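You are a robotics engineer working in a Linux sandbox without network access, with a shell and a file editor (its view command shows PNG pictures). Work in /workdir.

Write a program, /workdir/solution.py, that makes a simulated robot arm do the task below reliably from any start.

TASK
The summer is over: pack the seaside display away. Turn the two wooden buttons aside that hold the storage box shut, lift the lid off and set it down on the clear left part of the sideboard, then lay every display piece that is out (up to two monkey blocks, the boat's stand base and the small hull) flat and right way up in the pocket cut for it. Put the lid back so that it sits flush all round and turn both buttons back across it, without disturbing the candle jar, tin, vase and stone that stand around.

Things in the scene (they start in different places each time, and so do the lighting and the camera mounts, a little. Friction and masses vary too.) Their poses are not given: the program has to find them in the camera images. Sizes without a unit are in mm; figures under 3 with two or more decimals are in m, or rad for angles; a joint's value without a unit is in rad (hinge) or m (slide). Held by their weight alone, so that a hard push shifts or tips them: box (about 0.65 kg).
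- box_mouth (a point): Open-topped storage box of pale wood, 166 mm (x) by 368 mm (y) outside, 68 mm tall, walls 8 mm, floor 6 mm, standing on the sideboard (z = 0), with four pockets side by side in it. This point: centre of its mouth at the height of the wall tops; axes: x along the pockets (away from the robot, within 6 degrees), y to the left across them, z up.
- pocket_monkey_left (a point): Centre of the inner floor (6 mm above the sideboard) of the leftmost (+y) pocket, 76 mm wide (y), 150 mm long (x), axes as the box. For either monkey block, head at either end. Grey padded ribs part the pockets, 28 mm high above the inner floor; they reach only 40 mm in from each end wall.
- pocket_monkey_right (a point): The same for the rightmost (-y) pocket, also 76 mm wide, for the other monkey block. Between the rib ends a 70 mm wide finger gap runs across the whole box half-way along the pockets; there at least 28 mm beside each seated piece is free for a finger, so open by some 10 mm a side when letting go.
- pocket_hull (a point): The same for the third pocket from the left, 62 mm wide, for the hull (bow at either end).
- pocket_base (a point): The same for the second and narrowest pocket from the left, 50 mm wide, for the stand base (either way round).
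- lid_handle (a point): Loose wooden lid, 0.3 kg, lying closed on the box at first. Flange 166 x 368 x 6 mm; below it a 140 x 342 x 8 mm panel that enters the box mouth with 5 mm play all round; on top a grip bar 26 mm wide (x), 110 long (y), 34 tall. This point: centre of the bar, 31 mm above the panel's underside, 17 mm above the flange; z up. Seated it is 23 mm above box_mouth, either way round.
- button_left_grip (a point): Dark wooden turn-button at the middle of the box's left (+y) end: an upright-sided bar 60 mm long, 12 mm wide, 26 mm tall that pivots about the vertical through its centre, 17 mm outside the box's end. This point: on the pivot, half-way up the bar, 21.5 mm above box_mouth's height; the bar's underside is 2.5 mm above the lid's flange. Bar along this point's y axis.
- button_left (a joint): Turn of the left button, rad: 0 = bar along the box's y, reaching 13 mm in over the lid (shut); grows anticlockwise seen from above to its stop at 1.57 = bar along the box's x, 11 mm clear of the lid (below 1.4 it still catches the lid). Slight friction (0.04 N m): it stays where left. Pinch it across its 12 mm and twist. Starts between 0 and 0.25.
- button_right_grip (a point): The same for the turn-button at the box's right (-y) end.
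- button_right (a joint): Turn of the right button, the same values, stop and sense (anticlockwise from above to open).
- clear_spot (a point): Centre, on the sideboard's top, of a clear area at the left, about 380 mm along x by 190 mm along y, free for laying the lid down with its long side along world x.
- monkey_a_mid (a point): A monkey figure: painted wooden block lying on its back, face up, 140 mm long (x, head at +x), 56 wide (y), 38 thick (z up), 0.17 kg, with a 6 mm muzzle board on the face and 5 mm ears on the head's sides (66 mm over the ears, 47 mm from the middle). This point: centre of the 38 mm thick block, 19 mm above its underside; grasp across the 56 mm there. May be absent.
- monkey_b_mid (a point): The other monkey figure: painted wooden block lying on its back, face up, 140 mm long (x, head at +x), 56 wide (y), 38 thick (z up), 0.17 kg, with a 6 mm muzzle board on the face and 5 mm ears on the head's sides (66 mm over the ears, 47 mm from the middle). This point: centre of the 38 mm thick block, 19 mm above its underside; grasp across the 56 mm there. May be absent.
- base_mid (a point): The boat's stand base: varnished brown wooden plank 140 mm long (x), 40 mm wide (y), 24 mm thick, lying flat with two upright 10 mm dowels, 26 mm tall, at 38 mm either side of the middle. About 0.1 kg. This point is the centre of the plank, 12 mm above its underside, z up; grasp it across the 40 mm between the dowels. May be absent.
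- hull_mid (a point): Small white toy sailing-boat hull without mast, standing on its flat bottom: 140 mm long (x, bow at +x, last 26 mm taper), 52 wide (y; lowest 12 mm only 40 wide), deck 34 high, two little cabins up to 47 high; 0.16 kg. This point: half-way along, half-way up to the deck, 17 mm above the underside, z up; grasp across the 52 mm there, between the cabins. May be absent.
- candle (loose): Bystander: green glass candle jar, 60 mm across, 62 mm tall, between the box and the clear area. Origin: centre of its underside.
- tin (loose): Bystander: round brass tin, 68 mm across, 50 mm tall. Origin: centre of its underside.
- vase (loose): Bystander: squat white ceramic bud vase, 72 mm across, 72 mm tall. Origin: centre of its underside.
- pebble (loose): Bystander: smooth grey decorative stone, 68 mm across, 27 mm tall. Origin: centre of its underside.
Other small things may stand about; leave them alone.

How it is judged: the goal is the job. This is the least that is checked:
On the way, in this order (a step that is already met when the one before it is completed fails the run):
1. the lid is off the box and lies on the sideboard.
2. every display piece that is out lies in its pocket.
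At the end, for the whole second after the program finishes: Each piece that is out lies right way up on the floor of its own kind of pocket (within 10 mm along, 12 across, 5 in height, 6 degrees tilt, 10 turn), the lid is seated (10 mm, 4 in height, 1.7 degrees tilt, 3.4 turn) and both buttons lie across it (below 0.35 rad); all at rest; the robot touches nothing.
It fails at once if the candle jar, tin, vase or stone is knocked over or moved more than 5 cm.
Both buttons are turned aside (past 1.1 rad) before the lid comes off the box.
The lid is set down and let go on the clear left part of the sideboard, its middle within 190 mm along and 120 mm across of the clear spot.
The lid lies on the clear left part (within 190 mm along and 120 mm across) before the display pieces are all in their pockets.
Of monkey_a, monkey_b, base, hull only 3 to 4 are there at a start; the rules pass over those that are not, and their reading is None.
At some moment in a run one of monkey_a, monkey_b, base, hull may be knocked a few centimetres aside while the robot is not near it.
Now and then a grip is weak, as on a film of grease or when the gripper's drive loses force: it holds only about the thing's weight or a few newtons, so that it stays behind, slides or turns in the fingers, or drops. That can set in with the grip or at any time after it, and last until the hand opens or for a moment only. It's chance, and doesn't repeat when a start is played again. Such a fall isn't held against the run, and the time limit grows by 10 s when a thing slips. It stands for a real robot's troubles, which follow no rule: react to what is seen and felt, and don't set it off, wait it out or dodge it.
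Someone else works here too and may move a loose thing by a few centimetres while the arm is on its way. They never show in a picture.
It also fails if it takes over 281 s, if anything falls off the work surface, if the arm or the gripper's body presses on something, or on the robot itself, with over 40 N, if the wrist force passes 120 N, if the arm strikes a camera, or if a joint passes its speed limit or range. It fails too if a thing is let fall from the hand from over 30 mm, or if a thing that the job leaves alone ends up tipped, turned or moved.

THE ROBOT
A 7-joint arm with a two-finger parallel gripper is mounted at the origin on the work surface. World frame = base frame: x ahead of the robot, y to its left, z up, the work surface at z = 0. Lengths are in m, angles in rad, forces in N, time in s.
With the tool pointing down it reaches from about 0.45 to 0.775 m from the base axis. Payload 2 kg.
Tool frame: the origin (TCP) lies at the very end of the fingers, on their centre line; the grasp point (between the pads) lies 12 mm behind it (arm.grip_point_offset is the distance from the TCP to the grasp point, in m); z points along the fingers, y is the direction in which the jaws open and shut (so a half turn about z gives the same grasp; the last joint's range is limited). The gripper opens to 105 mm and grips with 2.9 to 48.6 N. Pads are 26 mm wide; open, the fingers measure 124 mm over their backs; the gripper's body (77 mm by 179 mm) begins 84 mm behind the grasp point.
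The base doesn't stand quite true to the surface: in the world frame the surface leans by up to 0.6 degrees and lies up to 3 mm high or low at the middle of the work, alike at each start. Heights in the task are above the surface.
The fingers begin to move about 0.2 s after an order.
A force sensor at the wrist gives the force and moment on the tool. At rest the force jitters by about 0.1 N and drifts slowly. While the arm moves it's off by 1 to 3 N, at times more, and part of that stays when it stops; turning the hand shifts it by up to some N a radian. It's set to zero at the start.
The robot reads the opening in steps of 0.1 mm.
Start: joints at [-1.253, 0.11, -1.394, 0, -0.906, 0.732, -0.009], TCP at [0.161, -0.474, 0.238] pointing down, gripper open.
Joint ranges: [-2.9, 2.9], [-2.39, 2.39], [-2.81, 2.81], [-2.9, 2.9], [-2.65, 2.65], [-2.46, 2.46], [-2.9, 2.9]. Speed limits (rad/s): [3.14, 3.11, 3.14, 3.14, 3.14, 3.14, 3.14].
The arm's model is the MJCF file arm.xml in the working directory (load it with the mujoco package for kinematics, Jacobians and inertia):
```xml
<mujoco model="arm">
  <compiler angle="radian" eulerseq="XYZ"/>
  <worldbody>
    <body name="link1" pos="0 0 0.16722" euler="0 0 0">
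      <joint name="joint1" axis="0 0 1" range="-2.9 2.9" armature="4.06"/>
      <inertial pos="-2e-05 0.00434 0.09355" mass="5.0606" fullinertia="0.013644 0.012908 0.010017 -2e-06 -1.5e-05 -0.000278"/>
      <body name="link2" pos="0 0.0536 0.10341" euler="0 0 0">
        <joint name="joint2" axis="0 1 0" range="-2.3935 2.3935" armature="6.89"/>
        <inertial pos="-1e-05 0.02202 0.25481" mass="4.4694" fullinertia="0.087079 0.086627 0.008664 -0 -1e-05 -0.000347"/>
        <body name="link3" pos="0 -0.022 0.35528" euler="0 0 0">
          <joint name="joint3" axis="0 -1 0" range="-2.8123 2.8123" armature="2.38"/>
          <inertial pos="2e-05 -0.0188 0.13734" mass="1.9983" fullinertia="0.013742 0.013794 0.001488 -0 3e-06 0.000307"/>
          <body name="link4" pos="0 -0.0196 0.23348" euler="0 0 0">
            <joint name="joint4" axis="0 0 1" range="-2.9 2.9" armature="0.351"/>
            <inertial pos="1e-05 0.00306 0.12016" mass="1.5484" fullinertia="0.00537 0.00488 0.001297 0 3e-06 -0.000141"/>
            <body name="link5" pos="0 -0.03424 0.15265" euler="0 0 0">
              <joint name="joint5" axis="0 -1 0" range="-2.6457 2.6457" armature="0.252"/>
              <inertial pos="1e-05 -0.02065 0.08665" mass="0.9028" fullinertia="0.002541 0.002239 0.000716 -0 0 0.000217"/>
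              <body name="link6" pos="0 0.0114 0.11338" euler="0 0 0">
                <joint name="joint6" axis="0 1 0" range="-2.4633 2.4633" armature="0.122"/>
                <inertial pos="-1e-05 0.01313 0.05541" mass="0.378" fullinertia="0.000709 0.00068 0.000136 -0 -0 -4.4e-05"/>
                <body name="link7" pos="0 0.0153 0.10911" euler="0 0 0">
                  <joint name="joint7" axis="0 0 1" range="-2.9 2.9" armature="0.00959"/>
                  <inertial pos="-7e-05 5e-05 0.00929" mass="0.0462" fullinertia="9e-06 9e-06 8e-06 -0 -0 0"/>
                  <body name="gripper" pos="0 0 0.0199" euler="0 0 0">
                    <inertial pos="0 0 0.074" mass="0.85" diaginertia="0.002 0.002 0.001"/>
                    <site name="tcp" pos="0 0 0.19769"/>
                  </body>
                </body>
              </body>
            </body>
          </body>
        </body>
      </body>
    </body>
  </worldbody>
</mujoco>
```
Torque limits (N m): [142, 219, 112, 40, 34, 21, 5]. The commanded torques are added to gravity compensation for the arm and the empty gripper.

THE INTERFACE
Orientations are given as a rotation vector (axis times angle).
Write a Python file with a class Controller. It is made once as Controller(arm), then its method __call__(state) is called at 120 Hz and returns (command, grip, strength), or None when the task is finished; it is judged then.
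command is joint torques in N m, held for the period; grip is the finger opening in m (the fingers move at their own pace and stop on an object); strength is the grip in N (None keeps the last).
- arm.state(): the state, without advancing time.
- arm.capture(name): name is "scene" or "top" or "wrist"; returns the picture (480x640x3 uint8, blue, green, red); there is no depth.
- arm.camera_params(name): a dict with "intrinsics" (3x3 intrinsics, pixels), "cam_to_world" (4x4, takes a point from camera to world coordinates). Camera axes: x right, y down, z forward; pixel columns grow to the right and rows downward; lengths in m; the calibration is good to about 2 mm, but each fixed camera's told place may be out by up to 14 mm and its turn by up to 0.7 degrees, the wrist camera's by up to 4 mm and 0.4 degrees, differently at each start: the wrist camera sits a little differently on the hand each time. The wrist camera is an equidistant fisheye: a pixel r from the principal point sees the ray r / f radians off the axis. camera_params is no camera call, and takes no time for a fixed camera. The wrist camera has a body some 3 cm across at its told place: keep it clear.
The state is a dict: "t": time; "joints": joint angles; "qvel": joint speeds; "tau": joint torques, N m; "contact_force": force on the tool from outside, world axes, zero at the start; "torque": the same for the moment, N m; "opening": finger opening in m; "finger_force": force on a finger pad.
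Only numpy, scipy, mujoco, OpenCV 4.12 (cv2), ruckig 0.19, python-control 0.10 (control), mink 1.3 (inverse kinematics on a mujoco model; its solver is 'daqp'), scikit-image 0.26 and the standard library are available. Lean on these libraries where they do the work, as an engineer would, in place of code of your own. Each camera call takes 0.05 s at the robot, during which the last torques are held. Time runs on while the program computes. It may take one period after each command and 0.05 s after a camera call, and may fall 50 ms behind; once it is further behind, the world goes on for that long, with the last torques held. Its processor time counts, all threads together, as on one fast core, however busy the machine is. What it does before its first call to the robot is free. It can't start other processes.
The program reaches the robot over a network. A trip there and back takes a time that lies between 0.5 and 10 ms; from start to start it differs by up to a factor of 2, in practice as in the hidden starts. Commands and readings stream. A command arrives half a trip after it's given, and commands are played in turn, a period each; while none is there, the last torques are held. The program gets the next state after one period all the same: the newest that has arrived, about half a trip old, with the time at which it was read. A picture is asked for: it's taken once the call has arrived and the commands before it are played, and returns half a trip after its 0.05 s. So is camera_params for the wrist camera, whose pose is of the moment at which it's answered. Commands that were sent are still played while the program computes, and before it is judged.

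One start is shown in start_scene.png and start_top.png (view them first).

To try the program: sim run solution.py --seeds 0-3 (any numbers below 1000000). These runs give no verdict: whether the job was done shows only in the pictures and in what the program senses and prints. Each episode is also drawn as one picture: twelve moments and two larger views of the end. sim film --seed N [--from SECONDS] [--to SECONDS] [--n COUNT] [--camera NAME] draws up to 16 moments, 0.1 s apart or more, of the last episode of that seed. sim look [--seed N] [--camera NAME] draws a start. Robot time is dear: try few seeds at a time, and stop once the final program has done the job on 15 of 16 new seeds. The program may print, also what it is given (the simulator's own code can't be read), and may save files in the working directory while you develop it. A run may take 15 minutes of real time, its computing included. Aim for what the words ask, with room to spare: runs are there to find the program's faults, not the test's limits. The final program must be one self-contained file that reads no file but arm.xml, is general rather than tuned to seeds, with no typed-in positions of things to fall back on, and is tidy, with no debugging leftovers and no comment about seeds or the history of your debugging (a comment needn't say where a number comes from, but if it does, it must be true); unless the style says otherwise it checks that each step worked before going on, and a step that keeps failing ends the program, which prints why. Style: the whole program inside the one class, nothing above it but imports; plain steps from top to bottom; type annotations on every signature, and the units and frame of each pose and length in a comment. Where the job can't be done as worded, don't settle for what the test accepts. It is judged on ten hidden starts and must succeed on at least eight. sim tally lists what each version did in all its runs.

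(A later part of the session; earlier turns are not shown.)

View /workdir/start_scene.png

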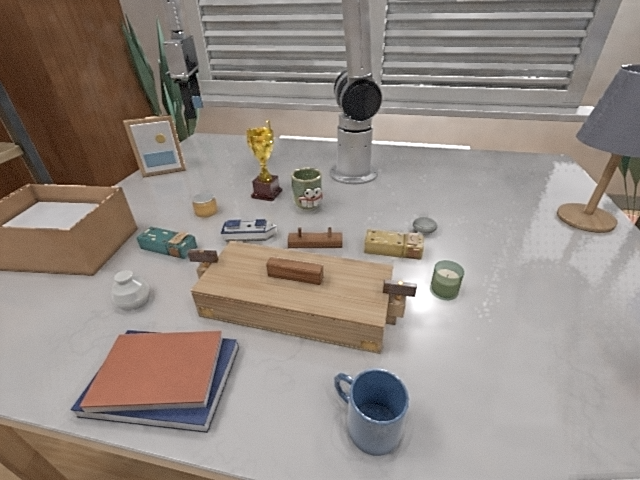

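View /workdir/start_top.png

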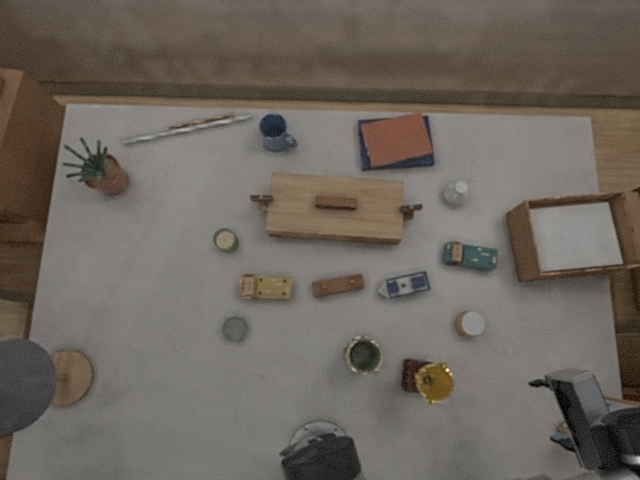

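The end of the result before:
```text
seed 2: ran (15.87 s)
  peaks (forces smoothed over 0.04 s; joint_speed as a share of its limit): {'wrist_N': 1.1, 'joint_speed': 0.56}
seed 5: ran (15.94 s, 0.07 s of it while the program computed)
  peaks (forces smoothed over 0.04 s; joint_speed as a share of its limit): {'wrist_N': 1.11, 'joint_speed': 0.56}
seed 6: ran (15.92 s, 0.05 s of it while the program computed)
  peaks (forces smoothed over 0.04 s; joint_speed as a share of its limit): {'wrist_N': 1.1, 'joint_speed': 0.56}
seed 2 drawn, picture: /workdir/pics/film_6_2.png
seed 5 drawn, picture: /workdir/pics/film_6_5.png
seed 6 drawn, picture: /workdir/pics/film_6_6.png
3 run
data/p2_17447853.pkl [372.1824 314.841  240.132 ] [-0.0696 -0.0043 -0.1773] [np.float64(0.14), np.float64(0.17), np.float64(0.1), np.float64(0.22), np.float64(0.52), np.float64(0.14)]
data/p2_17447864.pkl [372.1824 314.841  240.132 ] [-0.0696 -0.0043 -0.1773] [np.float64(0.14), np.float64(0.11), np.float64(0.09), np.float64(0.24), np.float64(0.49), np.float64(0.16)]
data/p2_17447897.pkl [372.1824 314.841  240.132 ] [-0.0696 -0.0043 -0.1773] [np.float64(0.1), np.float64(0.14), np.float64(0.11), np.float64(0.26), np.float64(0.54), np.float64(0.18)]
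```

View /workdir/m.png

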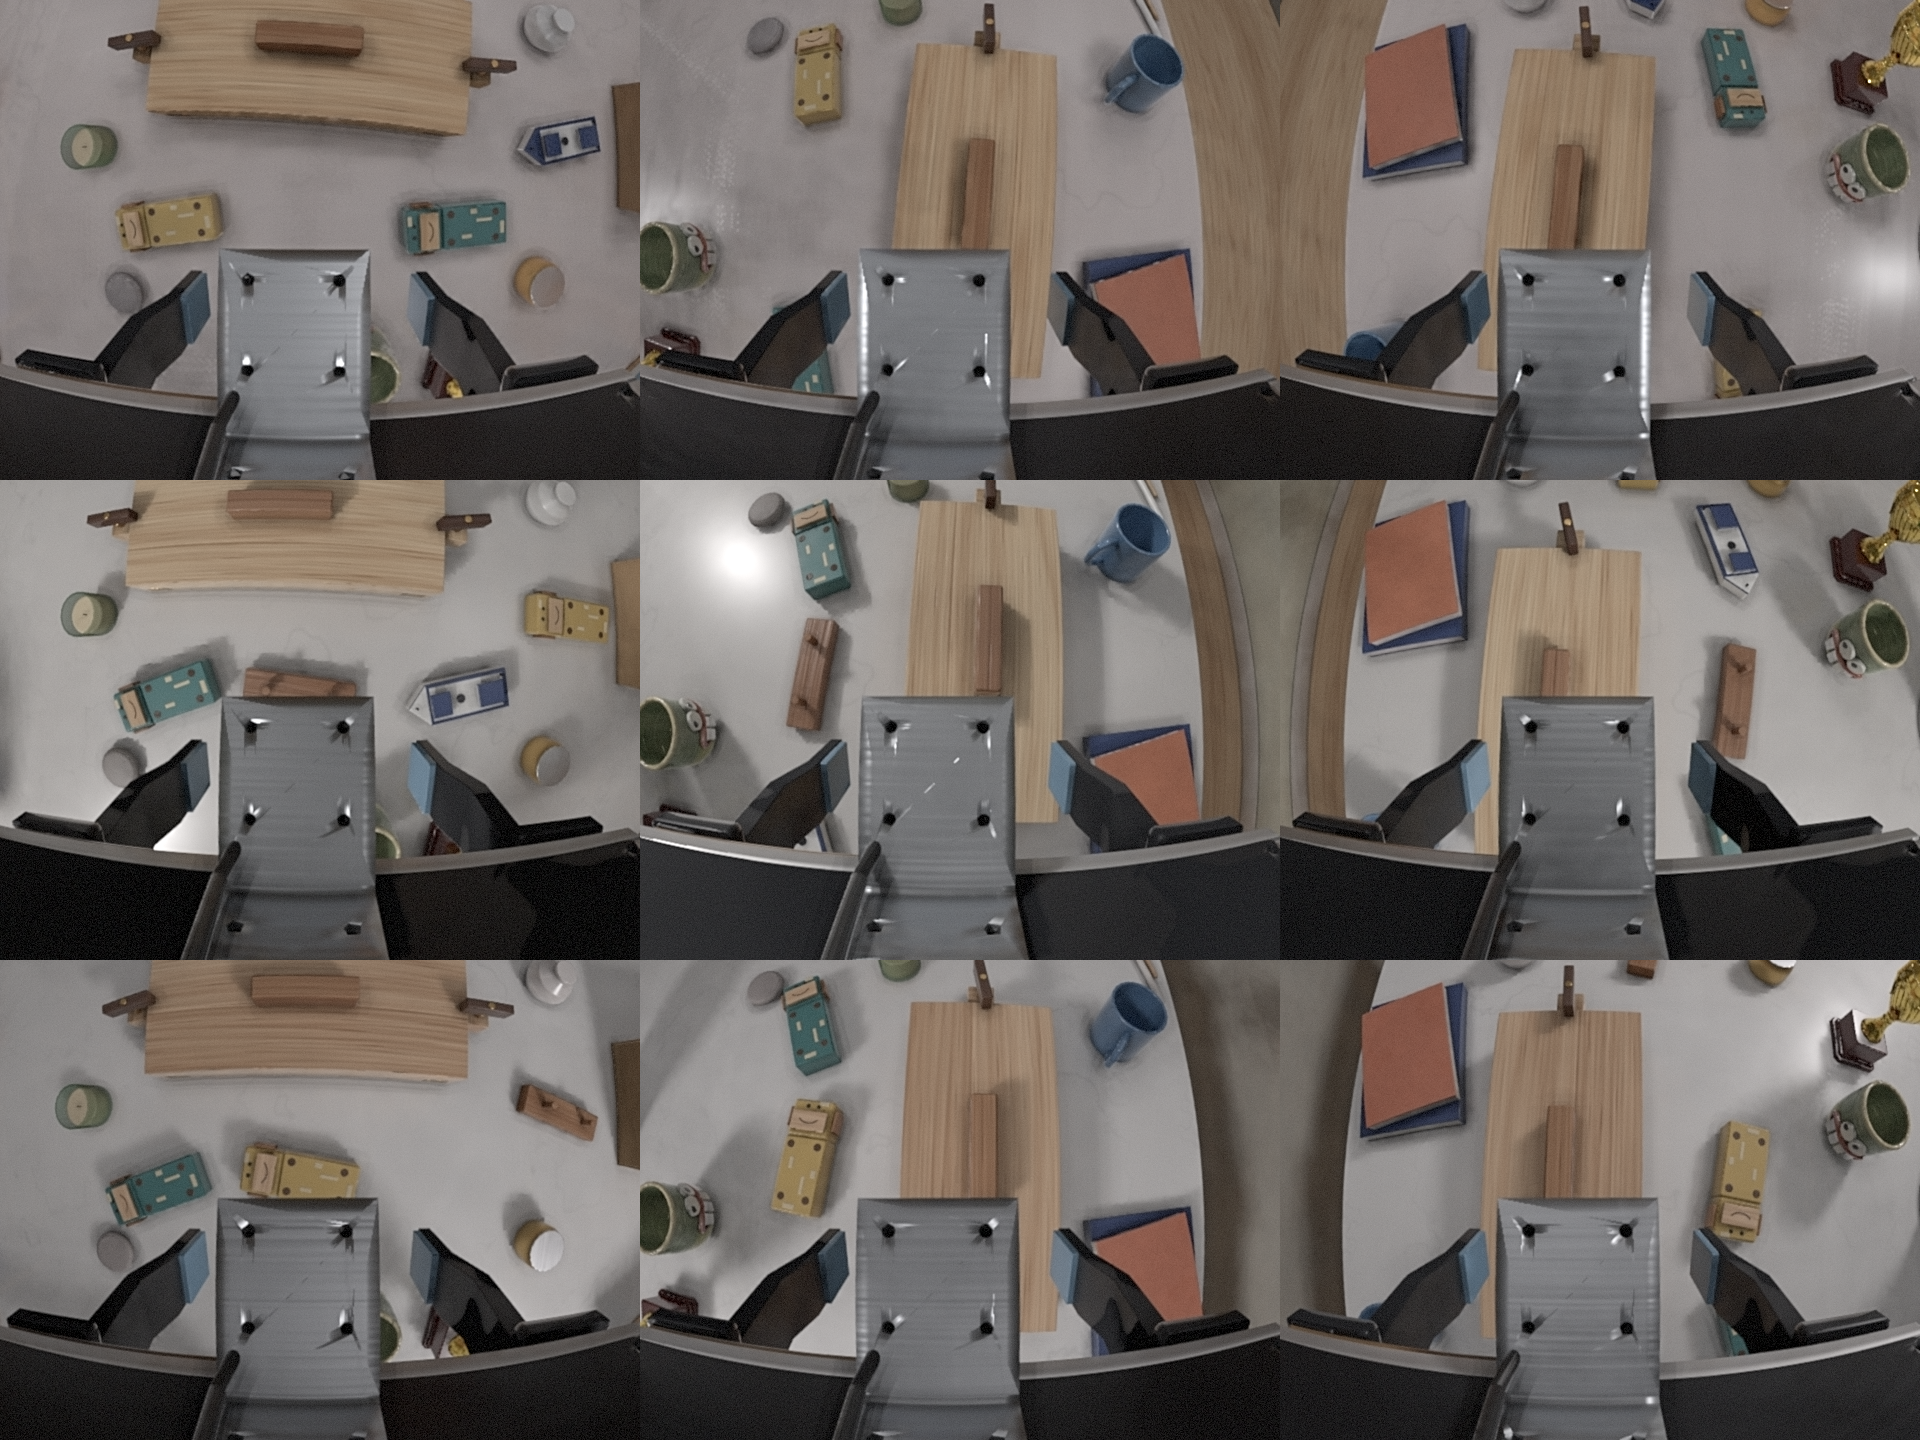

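```bash
cd /workdir; cat > dev/vis.py <<'E'
import numpy as np, cv2, itertools
from scipy.spatial.transform import Rotation
from scipy.optimize import least_squares
class V:
    @staticmethod
    def pose(x=0,y=0,z=0,rx=0,ry=0,rz=0):
        T=np.eye(4); T[:3,:3]=Rotation.from_rotvec([rx,ry,rz]).as_matrix(); T[:3,3]=x,y,z; return T
    @staticmethod
    def shape(blocks):
        B=np.array([b[:6] for b in blocks],float).reshape(-1,3,2)/1000
        E=[]
        for b in B:
            for a in range(3):
                n=int((b[a,1]-b[a,0]-.004)/.004)
                if n<2: continue
                i,j=(a+1)%3,(a+2)%3
                for si,sj in itertools.product((0,1),(0,1)):
                    e=np.zeros((n,4,3)); e[:,0,a]=np.linspace(b[a,0]+.003,b[a,1]-.003,n); e[:,0,i]=b[i,si]; e[:,0,j]=b[j,sj]
                    e[:,1,a]=1; e[:,2,i]=(2*si-1)*max(b[j,1]-b[j,0],1e-6); e[:,3,j]=(2*sj-1)*max(b[i,1]-b[i,0],1e-6); E.append(e)
        return dict(blocks=B,edges=np.concatenate(E))
    @staticmethod
    def project(view,P):
        if view['fish']:
            r=np.hypot(P[...,0],P[...,1])+1e-9; k=np.arctan2(r,P[...,2])/r
        else: k=1/P[...,2]
        return P[...,:2]*(k*view['K'][0,0])[...,None]+view['K'][:2,2]
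    def mk(s,sh):
        im=cv2.GaussianBlur(sh['im'].astype(np.float32),(0,0),.7); l=np.log(im+12)
        f=np.dstack([.5*l.mean(2),1.5*(l[...,2]-l[...,1]),1.5*(l[...,1]-l[...,0])]).astype(np.float32)
        w=sh['name']=='wrist'
        T=sh['T'] if w else np.eye(4)
        return dict(im=sh['im'],f=f,fish=w,K=sh['p']['intrinsics'].copy(),carrier=T,mount=np.linalg.inv(T)@sh['p']['cam_to_world'],rows=208 if w else 476)
    def match(s,view,shape,X,reach):
        "X object->camera"
        E=shape['edges']; eye=-X[:3,:3].T@X[:3,3]; ray=eye-E[:,0]; d=np.linalg.norm(ray,axis=1)
        w=np.einsum('nkc,nc->nk',E[:,2:],ray)/d[:,None]**2*view['K'][0,0]
        ok=(w.max(1)>0)&((w.min(1)<0)|(w.min(1)>4))
        lo=(shape['blocks'][None,:,:,0]+1e-4-E[:,None,0])/ray[:,None]; hi=(shape['blocks'][None,:,:,1]-1e-4-E[:,None,0])/ray[:,None]
        near=np.minimum(lo,hi).max(2); far=np.maximum(lo,hi).min(2)
        ok&=~((far>near)&(far>0)).any(1)
        P=E[ok,0]; uv=s.project(view,P@X[:3,:3].T+X[:3,3]); t=s.project(view,(P+1e-3*E[ok,1])@X[:3,:3].T+X[:3,3])-uv
        tl=np.linalg.norm(t,axis=1); ok=(uv[:,0]>4)&(uv[:,0]<635)&(uv[:,1]>4)&(uv[:,1]<view['rows'])&(tl>.4e-3*view['K'][0,0]/d[ok])
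        P,uv,t=P[ok],uv[ok],t[ok]/tl[ok,None]; n=t[:,::-1]*[1,-1]
        if not len(P): return P,uv,n,np.zeros(0),np.zeros(0)
        k=np.arange(-int(2*reach)-3,int(2*reach)+4)
        prof=0
        for a in (-2,0,2):
            g=((uv+a*t)[:,None]+k[None,:,None]*n[:,None]).astype(np.float32)
            prof=prof+cv2.remap(view['f'],g,None,cv2.INTER_LINEAR,borderMode=cv2.BORDER_REPLICATE)/3
        G=np.linalg.norm(prof[:,2:]-prof[:,:-2],axis=2); k=k[1:-1]
        a,b,c=G[:,:-2],G[:,1:-1],G[:,2:]; k=k[1:-1]
        sc=np.where((b>=a)&(b>c),b*np.exp(-.5*(k/reach)**2),0); i=sc.argmax(1); r=np.arange(len(P))
        a,b,c=a[r,i],b[r,i],c[r,i]; off=k[i]+np.clip(.5*(a-c)/np.minimum(a-2*b+c,-1e-6),-.5,.5)
        return P,uv+off[:,None]*n,n,np.clip((b-.03)/.07,0,1)*(sc[r,i]>0),off
    def fit(s,views,shape,T,sig,msig=None,reaches=(8,5,3,2,1.5),fs=0):
        sig=np.r_[sig,msig if msig is not None else [],[fs] if fs else []]; x=np.zeros(len(sig)); K0=views[0]['K'].copy()
        def rel(x):
            y=x*sig; W=T@s.pose(*y[:6]); C=s.pose(*y[6:12]) if msig is not None else np.eye(4)
            if fs:
                for v in views: v['K'][0,0]=K0[0,0]*(1+y[12])
            return [np.linalg.inv(v['carrier']@v['mount']@C)@W for v in views]
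        def res(x):
            r=np.concatenate([((s.project(v,m[0]@X[:3,:3].T+X[:3,3])-m[1])*m[2]).sum(1)*m[3] for v,m,X in zip(views,M,rel(x))])
            c=reach/3
            return np.r_[np.sign(r)*c*np.sqrt(np.log1p((r/c)**2)),x]
        for reach in reaches:
            M=[s.match(v,shape,X,reach) for v,X in zip(views,rel(x))]
            x=least_squares(res,x,method='lm',xtol=1e-3,ftol=1e-3,diff_step=None).x
        M=[s.match(v,shape,X,1.5) for v,X in zip(views,rel(x))]
        q=np.concatenate([m[3]*(abs(m[4])<1.3) for m in M]).mean()
        s.M=M; y=x*sig
        return T@s.pose(*y[:6]),q,y[6:]
    def draw(s,v,m,z=2):
        im=cv2.resize(v['im'][:260 if v['fish'] else 480],None,fx=z,fy=z,interpolation=cv2.INTER_CUBIC)
        for u,n,w,o in zip(*m[1:]):
            p=((u-o*n)+.5)*z-.5; cv2.circle(im,tuple(np.round(p).astype(int).tolist()),1,(0,255,0) if abs(o)<.7 and w>.5 else (0,255,255) if abs(o)<1.3 and w>.5 else (0,0,255),-1)
        return im
E
cat > dev/t1.py <<'E'
import sys; sys.path.insert(0,'dev')
from vis import *
import pickle,glob,time
np.set_printoptions(precision=2,suppress=True,linewidth=170)
s=V()
lid=s.shape([(-83,83,-184,184,0,74),(-13,13,-55,55,74,108)])
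def bp(v,u,z):
    T=v['carrier']@v['mount']; d=np.r_[(np.array(u)-v['K'][:2,2])/v['K'][0,0],1]
    if v['fish']: r=np.hypot(*d[:2]); d[2]=r/np.tan(r)
    d=T[:3,:3]@d; return T[:3,3]+d*(z-T[2,3])/d[2]
out={}
for f in sorted(glob.glob('data/p[12]_*.pkl')):
    S=pickle.load(open(f,'rb'))['shots']; W=[s.mk(x) for x in S if x['name']=='wrist']
    v=W[1]; m=((v['f'][...,1]+v['f'][...,2])>.35).astype(np.uint8); m[250:]=0; m=cv2.morphologyEx(m,cv2.MORPH_OPEN,np.ones((31,31)))
    c=max(cv2.findContours(m,0,1)[0],key=cv2.contourArea)[:,0]; (cx,cy),(a,b),an=cv2.minAreaRect(np.array([bp(v,u,.074)[:2] for u in c],np.float32))
    an=np.radians((an+45)%90-45); T=s.pose(cx,cy,0,0,0,an)
    for fs in (0,.005):
        W=[s.mk(x) for x in S if x['name']=='wrist']; U=W[:6]
        t=time.process_time()
        T2,q,y=s.fit(U,lid,T,[.01,.01,.004,.01,.01,.03],[.003]*3+[.005]*3,fs=fs)
        print(f,T2[:3,3]*1e3,np.degrees(Rotation.from_matrix(T2[:3,:3]).as_rotvec()),round(q,2),y[:3]*1e3,np.degrees(y[3:6]),y[6:]*100,[np.round(np.median(abs(m[4])),2).item() for m in s.M],round(time.process_time()-t,2))
        if not fs: out[f]=(T2,y)
    I=[s.draw(v,m,1.5) for v,m in zip(U,s.M)]
    cv2.imwrite(f'm{len(out)}.png',np.vstack([np.hstack(I[i*2:i*2+2]) for i in range(3)]))
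pickle.dump(out,open('data/cal.pk','wb'))
E
python dev/t1.py
```

View /workdir/m3.png

```text
data/p1_17168661.pkl [652.89 -38.76  -1.17] [-0.27 -0.18 -5.56] 0.9 [-1.87 -1.63 -0.31] [0.07 0.29 0.28] [] [0.36, 0.16, 0.13, 0.12, 0.19, 0.23] 0.19
data/p1_17168661.pkl [652.89 -38.75  -0.63] [-0.29 -0.18 -5.54] 0.9 [-1.97 -1.63 -0.16] [0.05 0.31 0.28] [-0.18] [0.36, 0.16, 0.13, 0.12, 0.18, 0.22] 0.21
data/p2_17447853.pkl [645.3  -37.03  -2.72] [-0.24 -0.08 -4.66] 0.9 [-0.15 -2.49 -0.58] [-0.03 -0.14 -0.17] [] [0.22, 0.18, 0.16, 0.14, 0.21, 0.28] 0.21
data/p2_17447853.pkl [645.3  -37.03  -2.7 ] [-0.24 -0.08 -4.66] 0.9 [-0.15 -2.48 -0.61] [-0.02 -0.13 -0.17] [-0.] [0.22, 0.18, 0.17, 0.13, 0.21, 0.27] 0.18
data/p2_17447864.pkl [656.68  -6.78  -3.19] [-0.27 -0.03 -2.45] 0.74 [-0.64  2.22 -1.12] [-0.24 -0.01 -0.13] [] [0.38, 0.23, 0.18, 0.23, 0.22, 0.44] 0.24
data/p2_17447864.pkl [656.68  -6.78  -3.16] [-0.27 -0.03 -2.45] 0.74 [-0.65  2.16 -0.91] [-0.25 -0.01 -0.13] [-0.06] [0.38, 0.24, 0.17, 0.24, 0.2, 0.43] 0.26
data/p2_17447897.pkl [651.44 -34.28  -2.63] [-0.19 -0.18 -1.42] 0.82 [-1.88 -0.83  2.38] [0.01 0.18 0.2 ] [] [0.23, 0.16, 0.11, 0.12, 0.22, 0.22] 0.2
data/p2_17447897.pkl [651.44 -34.28  -2.7 ] [-0.19 -0.18 -1.42] 0.82 [-1.88 -0.75  2.09] [0.02 0.18 0.2 ] [0.1] [0.24, 0.16, 0.12, 0.12, 0.2, 0.21] 0.2
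```

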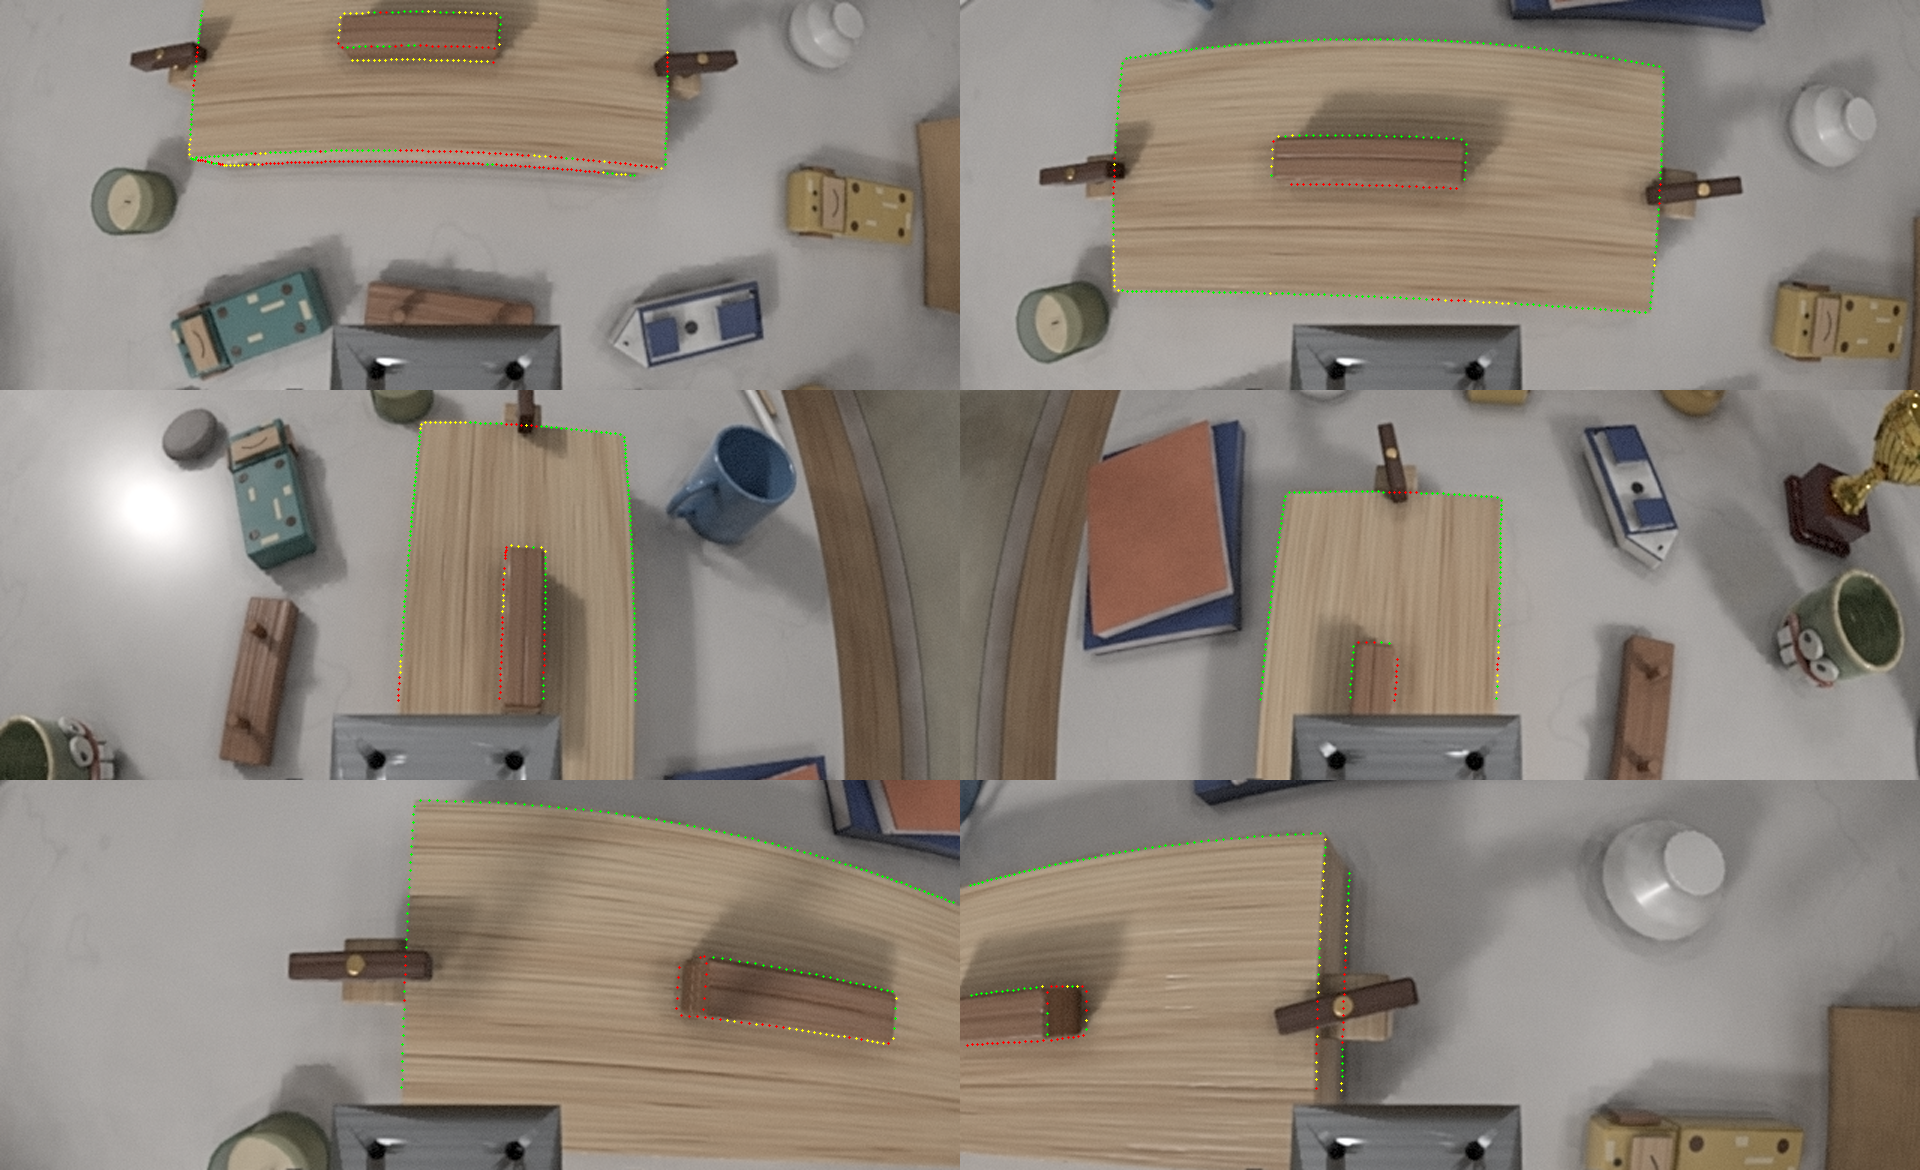

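```bash
cd /workdir; cat > dev/t2.py <<'E'
import sys; sys.path.insert(0,'dev')
from vis import *
import pickle,glob,time
import matplotlib; matplotlib.use('Agg'); import matplotlib.pyplot as plt
np.set_printoptions(precision=2,suppress=True,linewidth=170)
s=V(); cal=pickle.load(open('data/cal.pk','rb'))
def bp(v,u,z):
    T=v['carrier']@v['mount']; d=np.r_[(np.array(u)-v['K'][:2,2])/v['K'][0,0],1]
    if v['fish']: r=np.hypot(*d[:2]); d[2]=r/np.tan(r)
    d=T[:3,:3]@d; return T[:3,3]+d*(z-T[2,3])/d[2]
f=sorted(cal)[0]; B,y=cal[f]
W=[s.mk(x) for x in pickle.load(open(f,'rb'))['shots'] if x['name']=='wrist']
for v in W: v['mount']=v['mount']@s.pose(*y); v['rows']=243
fig,ax=plt.subplots(3,2,figsize=(20,15))
for k,(i,a,b,blocks,zs) in enumerate([(7,(288,238),(340,79),[(-70,70,-28,28,0,38)],(38,44)),(8,(290,240),(330,77),[(-70,70,-20,20,0,24)],(24,50)),(9,(294,275),(306,80),[(-70,44,-26,26,12,34)],(34,47))]):
    v=W[i]; a=bp(v,a,zs[0]/1e3-.002); b=bp(v,b,zs[0]/1e3-.002); d=(b-a)/np.linalg.norm(b-a); c=b-.07*d
    T=B.copy(); T[:3,3]=0; T=s.pose(*c[:2],0)@T@s.pose(rz=np.arctan2(d[1],d[0])-np.arctan2(B[1,0],B[0,0])); T[2,3]=B[2,3]-B[:2,2]@(c[:2]-B[:2,3])
    T2,q,_=s.fit([v],s.shape(blocks),T,[.01,.01,.003,.003,.003,.05],reaches=(4,3,2,1.5)); print(q,(np.linalg.inv(T)@T2)[:3,3]*1e3)
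    for j,z in enumerate(zs):
        X,Y=np.meshgrid(np.arange(-80,80,.2),np.arange(40,-40,-.2)); P=np.dstack([X,Y,X*0+z])/1e3; R=np.linalg.inv(v['carrier']@v['mount'])@T2
        ax[k,j].imshow(cv2.convertScaleAbs(cv2.remap(v['im'],s.project(v,P@R[:3,:3].T+R[:3,3]).astype(np.float32),None,cv2.INTER_CUBIC),alpha=1.4)[...,::-1],extent=(-80,80,-40,40)); ax[k,j].set_xticks(range(-80,81,10)); ax[k,j].grid(alpha=.4)
plt.tight_layout(); plt.savefig('m.png',dpi=95)
# colours
ims=[]
for f in sorted(cal):
    S=pickle.load(open(f,'rb'))['shots']; ims+=[S[0]['im'][120:370],S[3 if 'p1' in f else 2]['im'][:250]]
rows=[]
for im in ims:
    b=cv2.GaussianBlur(im.astype(np.float32),(0,0),1.2); h=cv2.cvtColor(b/255,cv2.COLOR_BGR2HSV); g=np.median(b[(h[...,1]<.2)&(h[...,2]>.25)],axis=0); print(g)
    h=cv2.cvtColor(b/g,cv2.COLOR_BGR2HSV); rows.append(h)
fig,ax=plt.subplots(8,3,figsize=(20,20))
for r,h in enumerate(rows):
    for j,(lo,hi) in enumerate(((0,60),(0,.8),(0,1.6))):
        o=ax[r,j].imshow(np.where((h[...,1]>.15)|(j>0),h[...,j],np.nan),vmin=lo,vmax=hi,cmap='nipy_spectral'); ax[r,j].axis('off'); plt.colorbar(o,fraction=.03,pad=0)
plt.tight_layout(); plt.savefig('m2.png',dpi=95)
E
python dev/t2.py
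```

View /workdir/m.png

View /workdir/m2.png

```text
0.94691646 [-0.63 -2.24 -4.83]
0.98734176 [0.39 1.32 0.16]
1.0 [1.46 0.81 0.25]
[116.96 124.68 127.95]
[136.15 141.99 144.87]
[119.02 121.69 129.  ]
[133.97 135.06 141.94]
[118.83 122.48 124.52]
[148.39 151.97 155.96]
[121.89 124.97 127.43]
[138.71 140.13 143.91]
```

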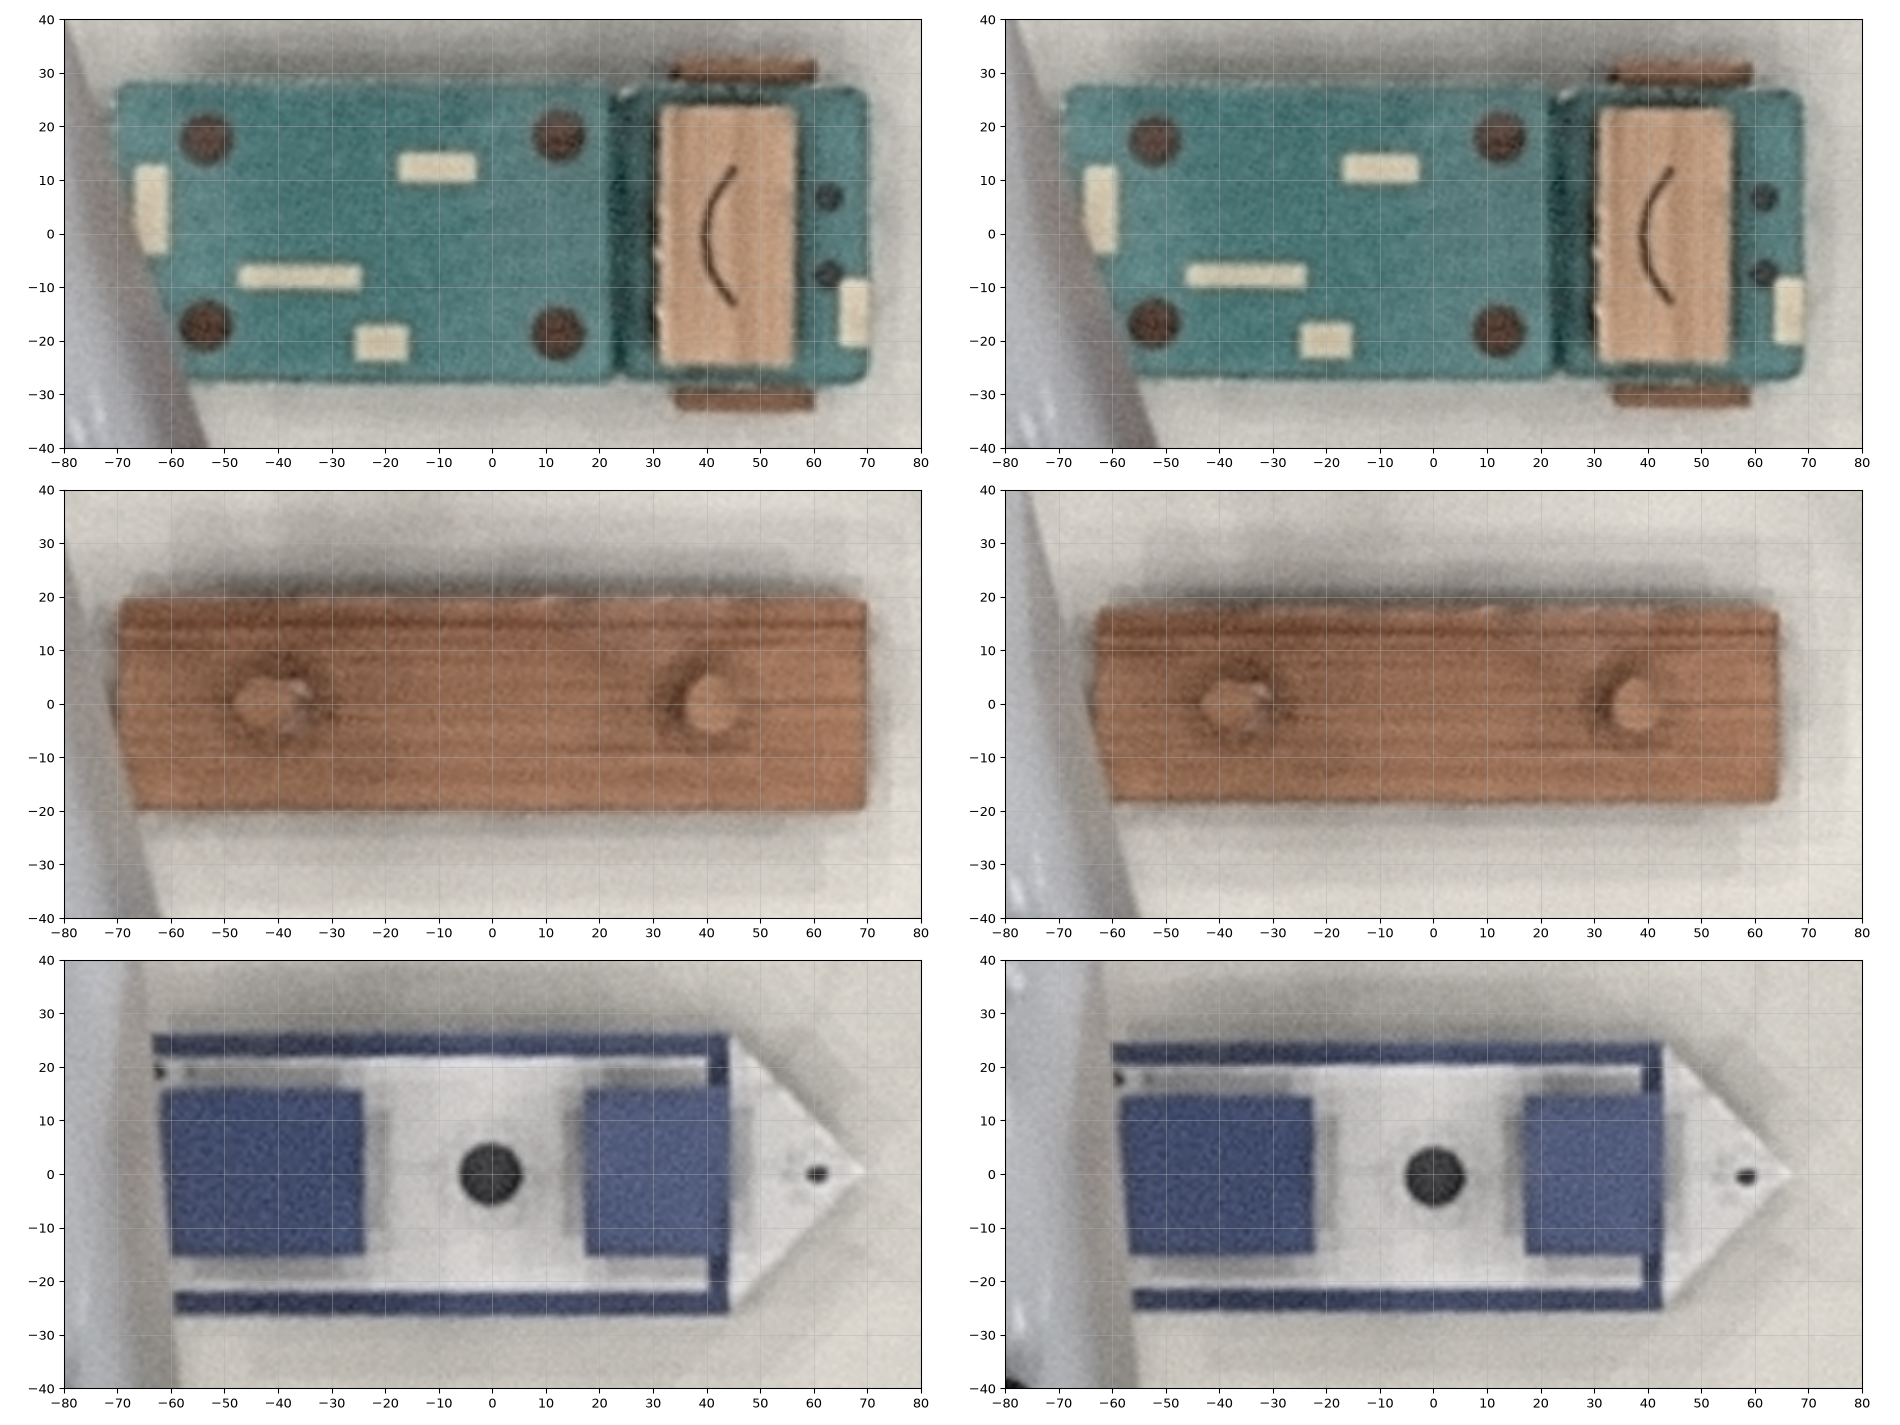

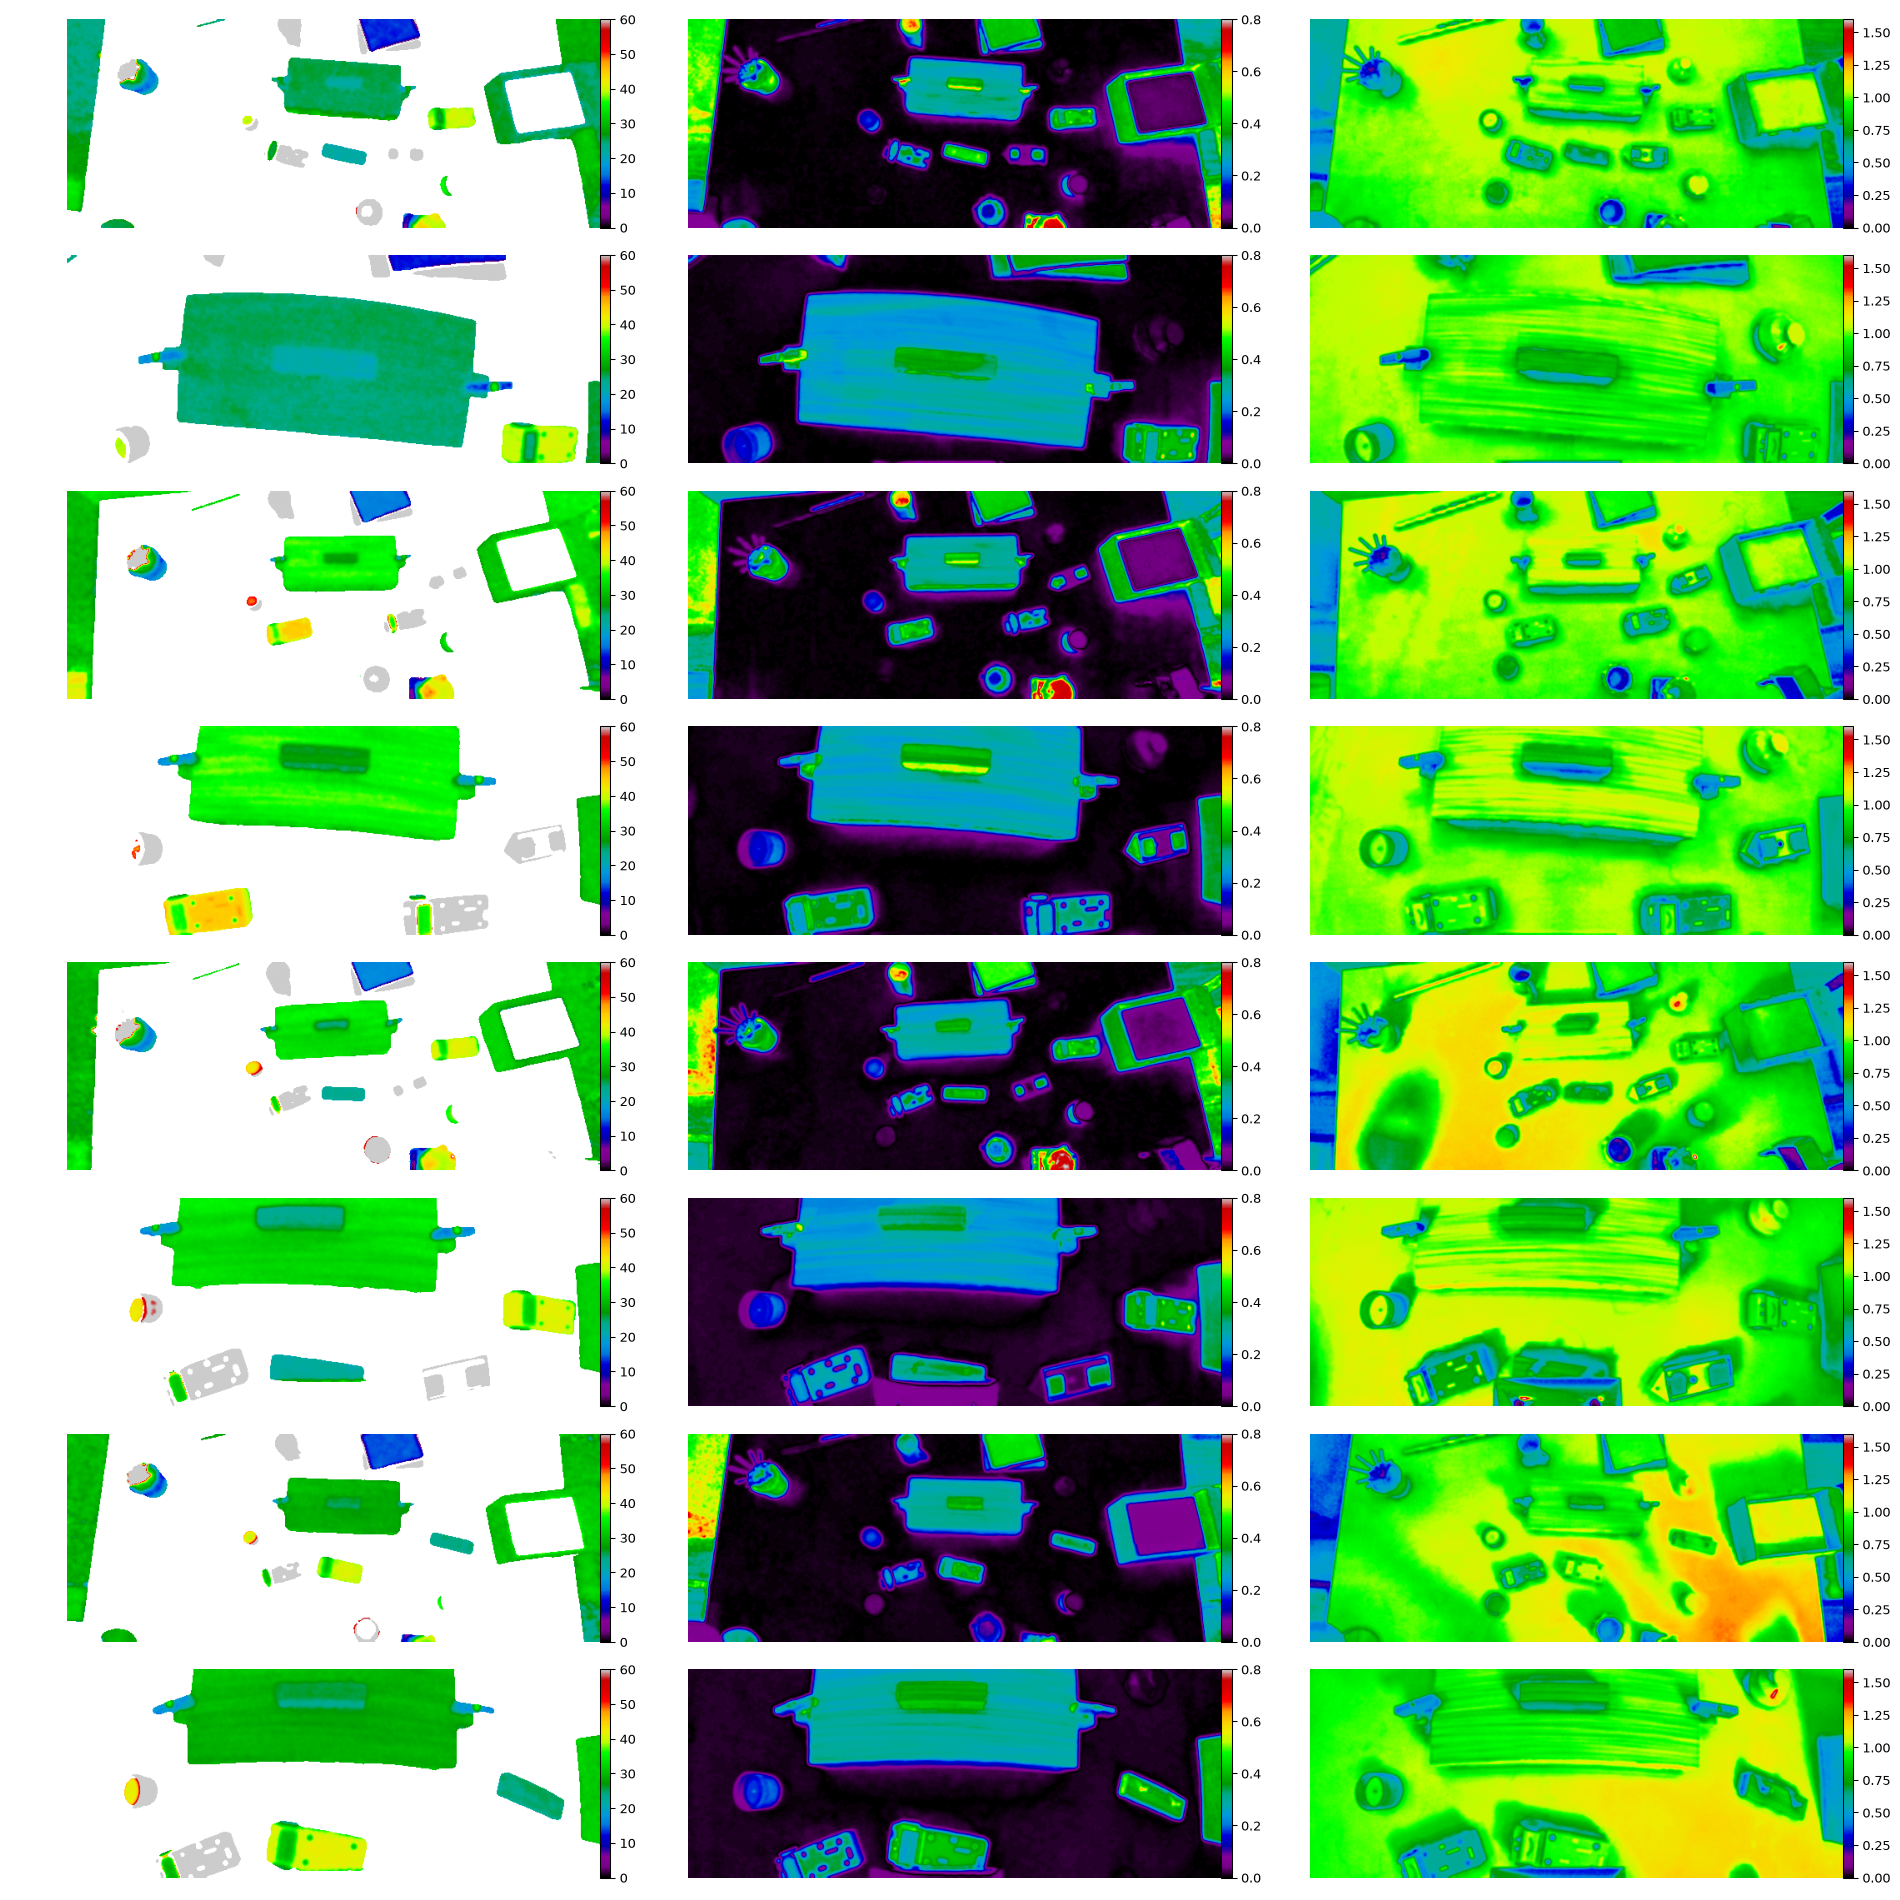

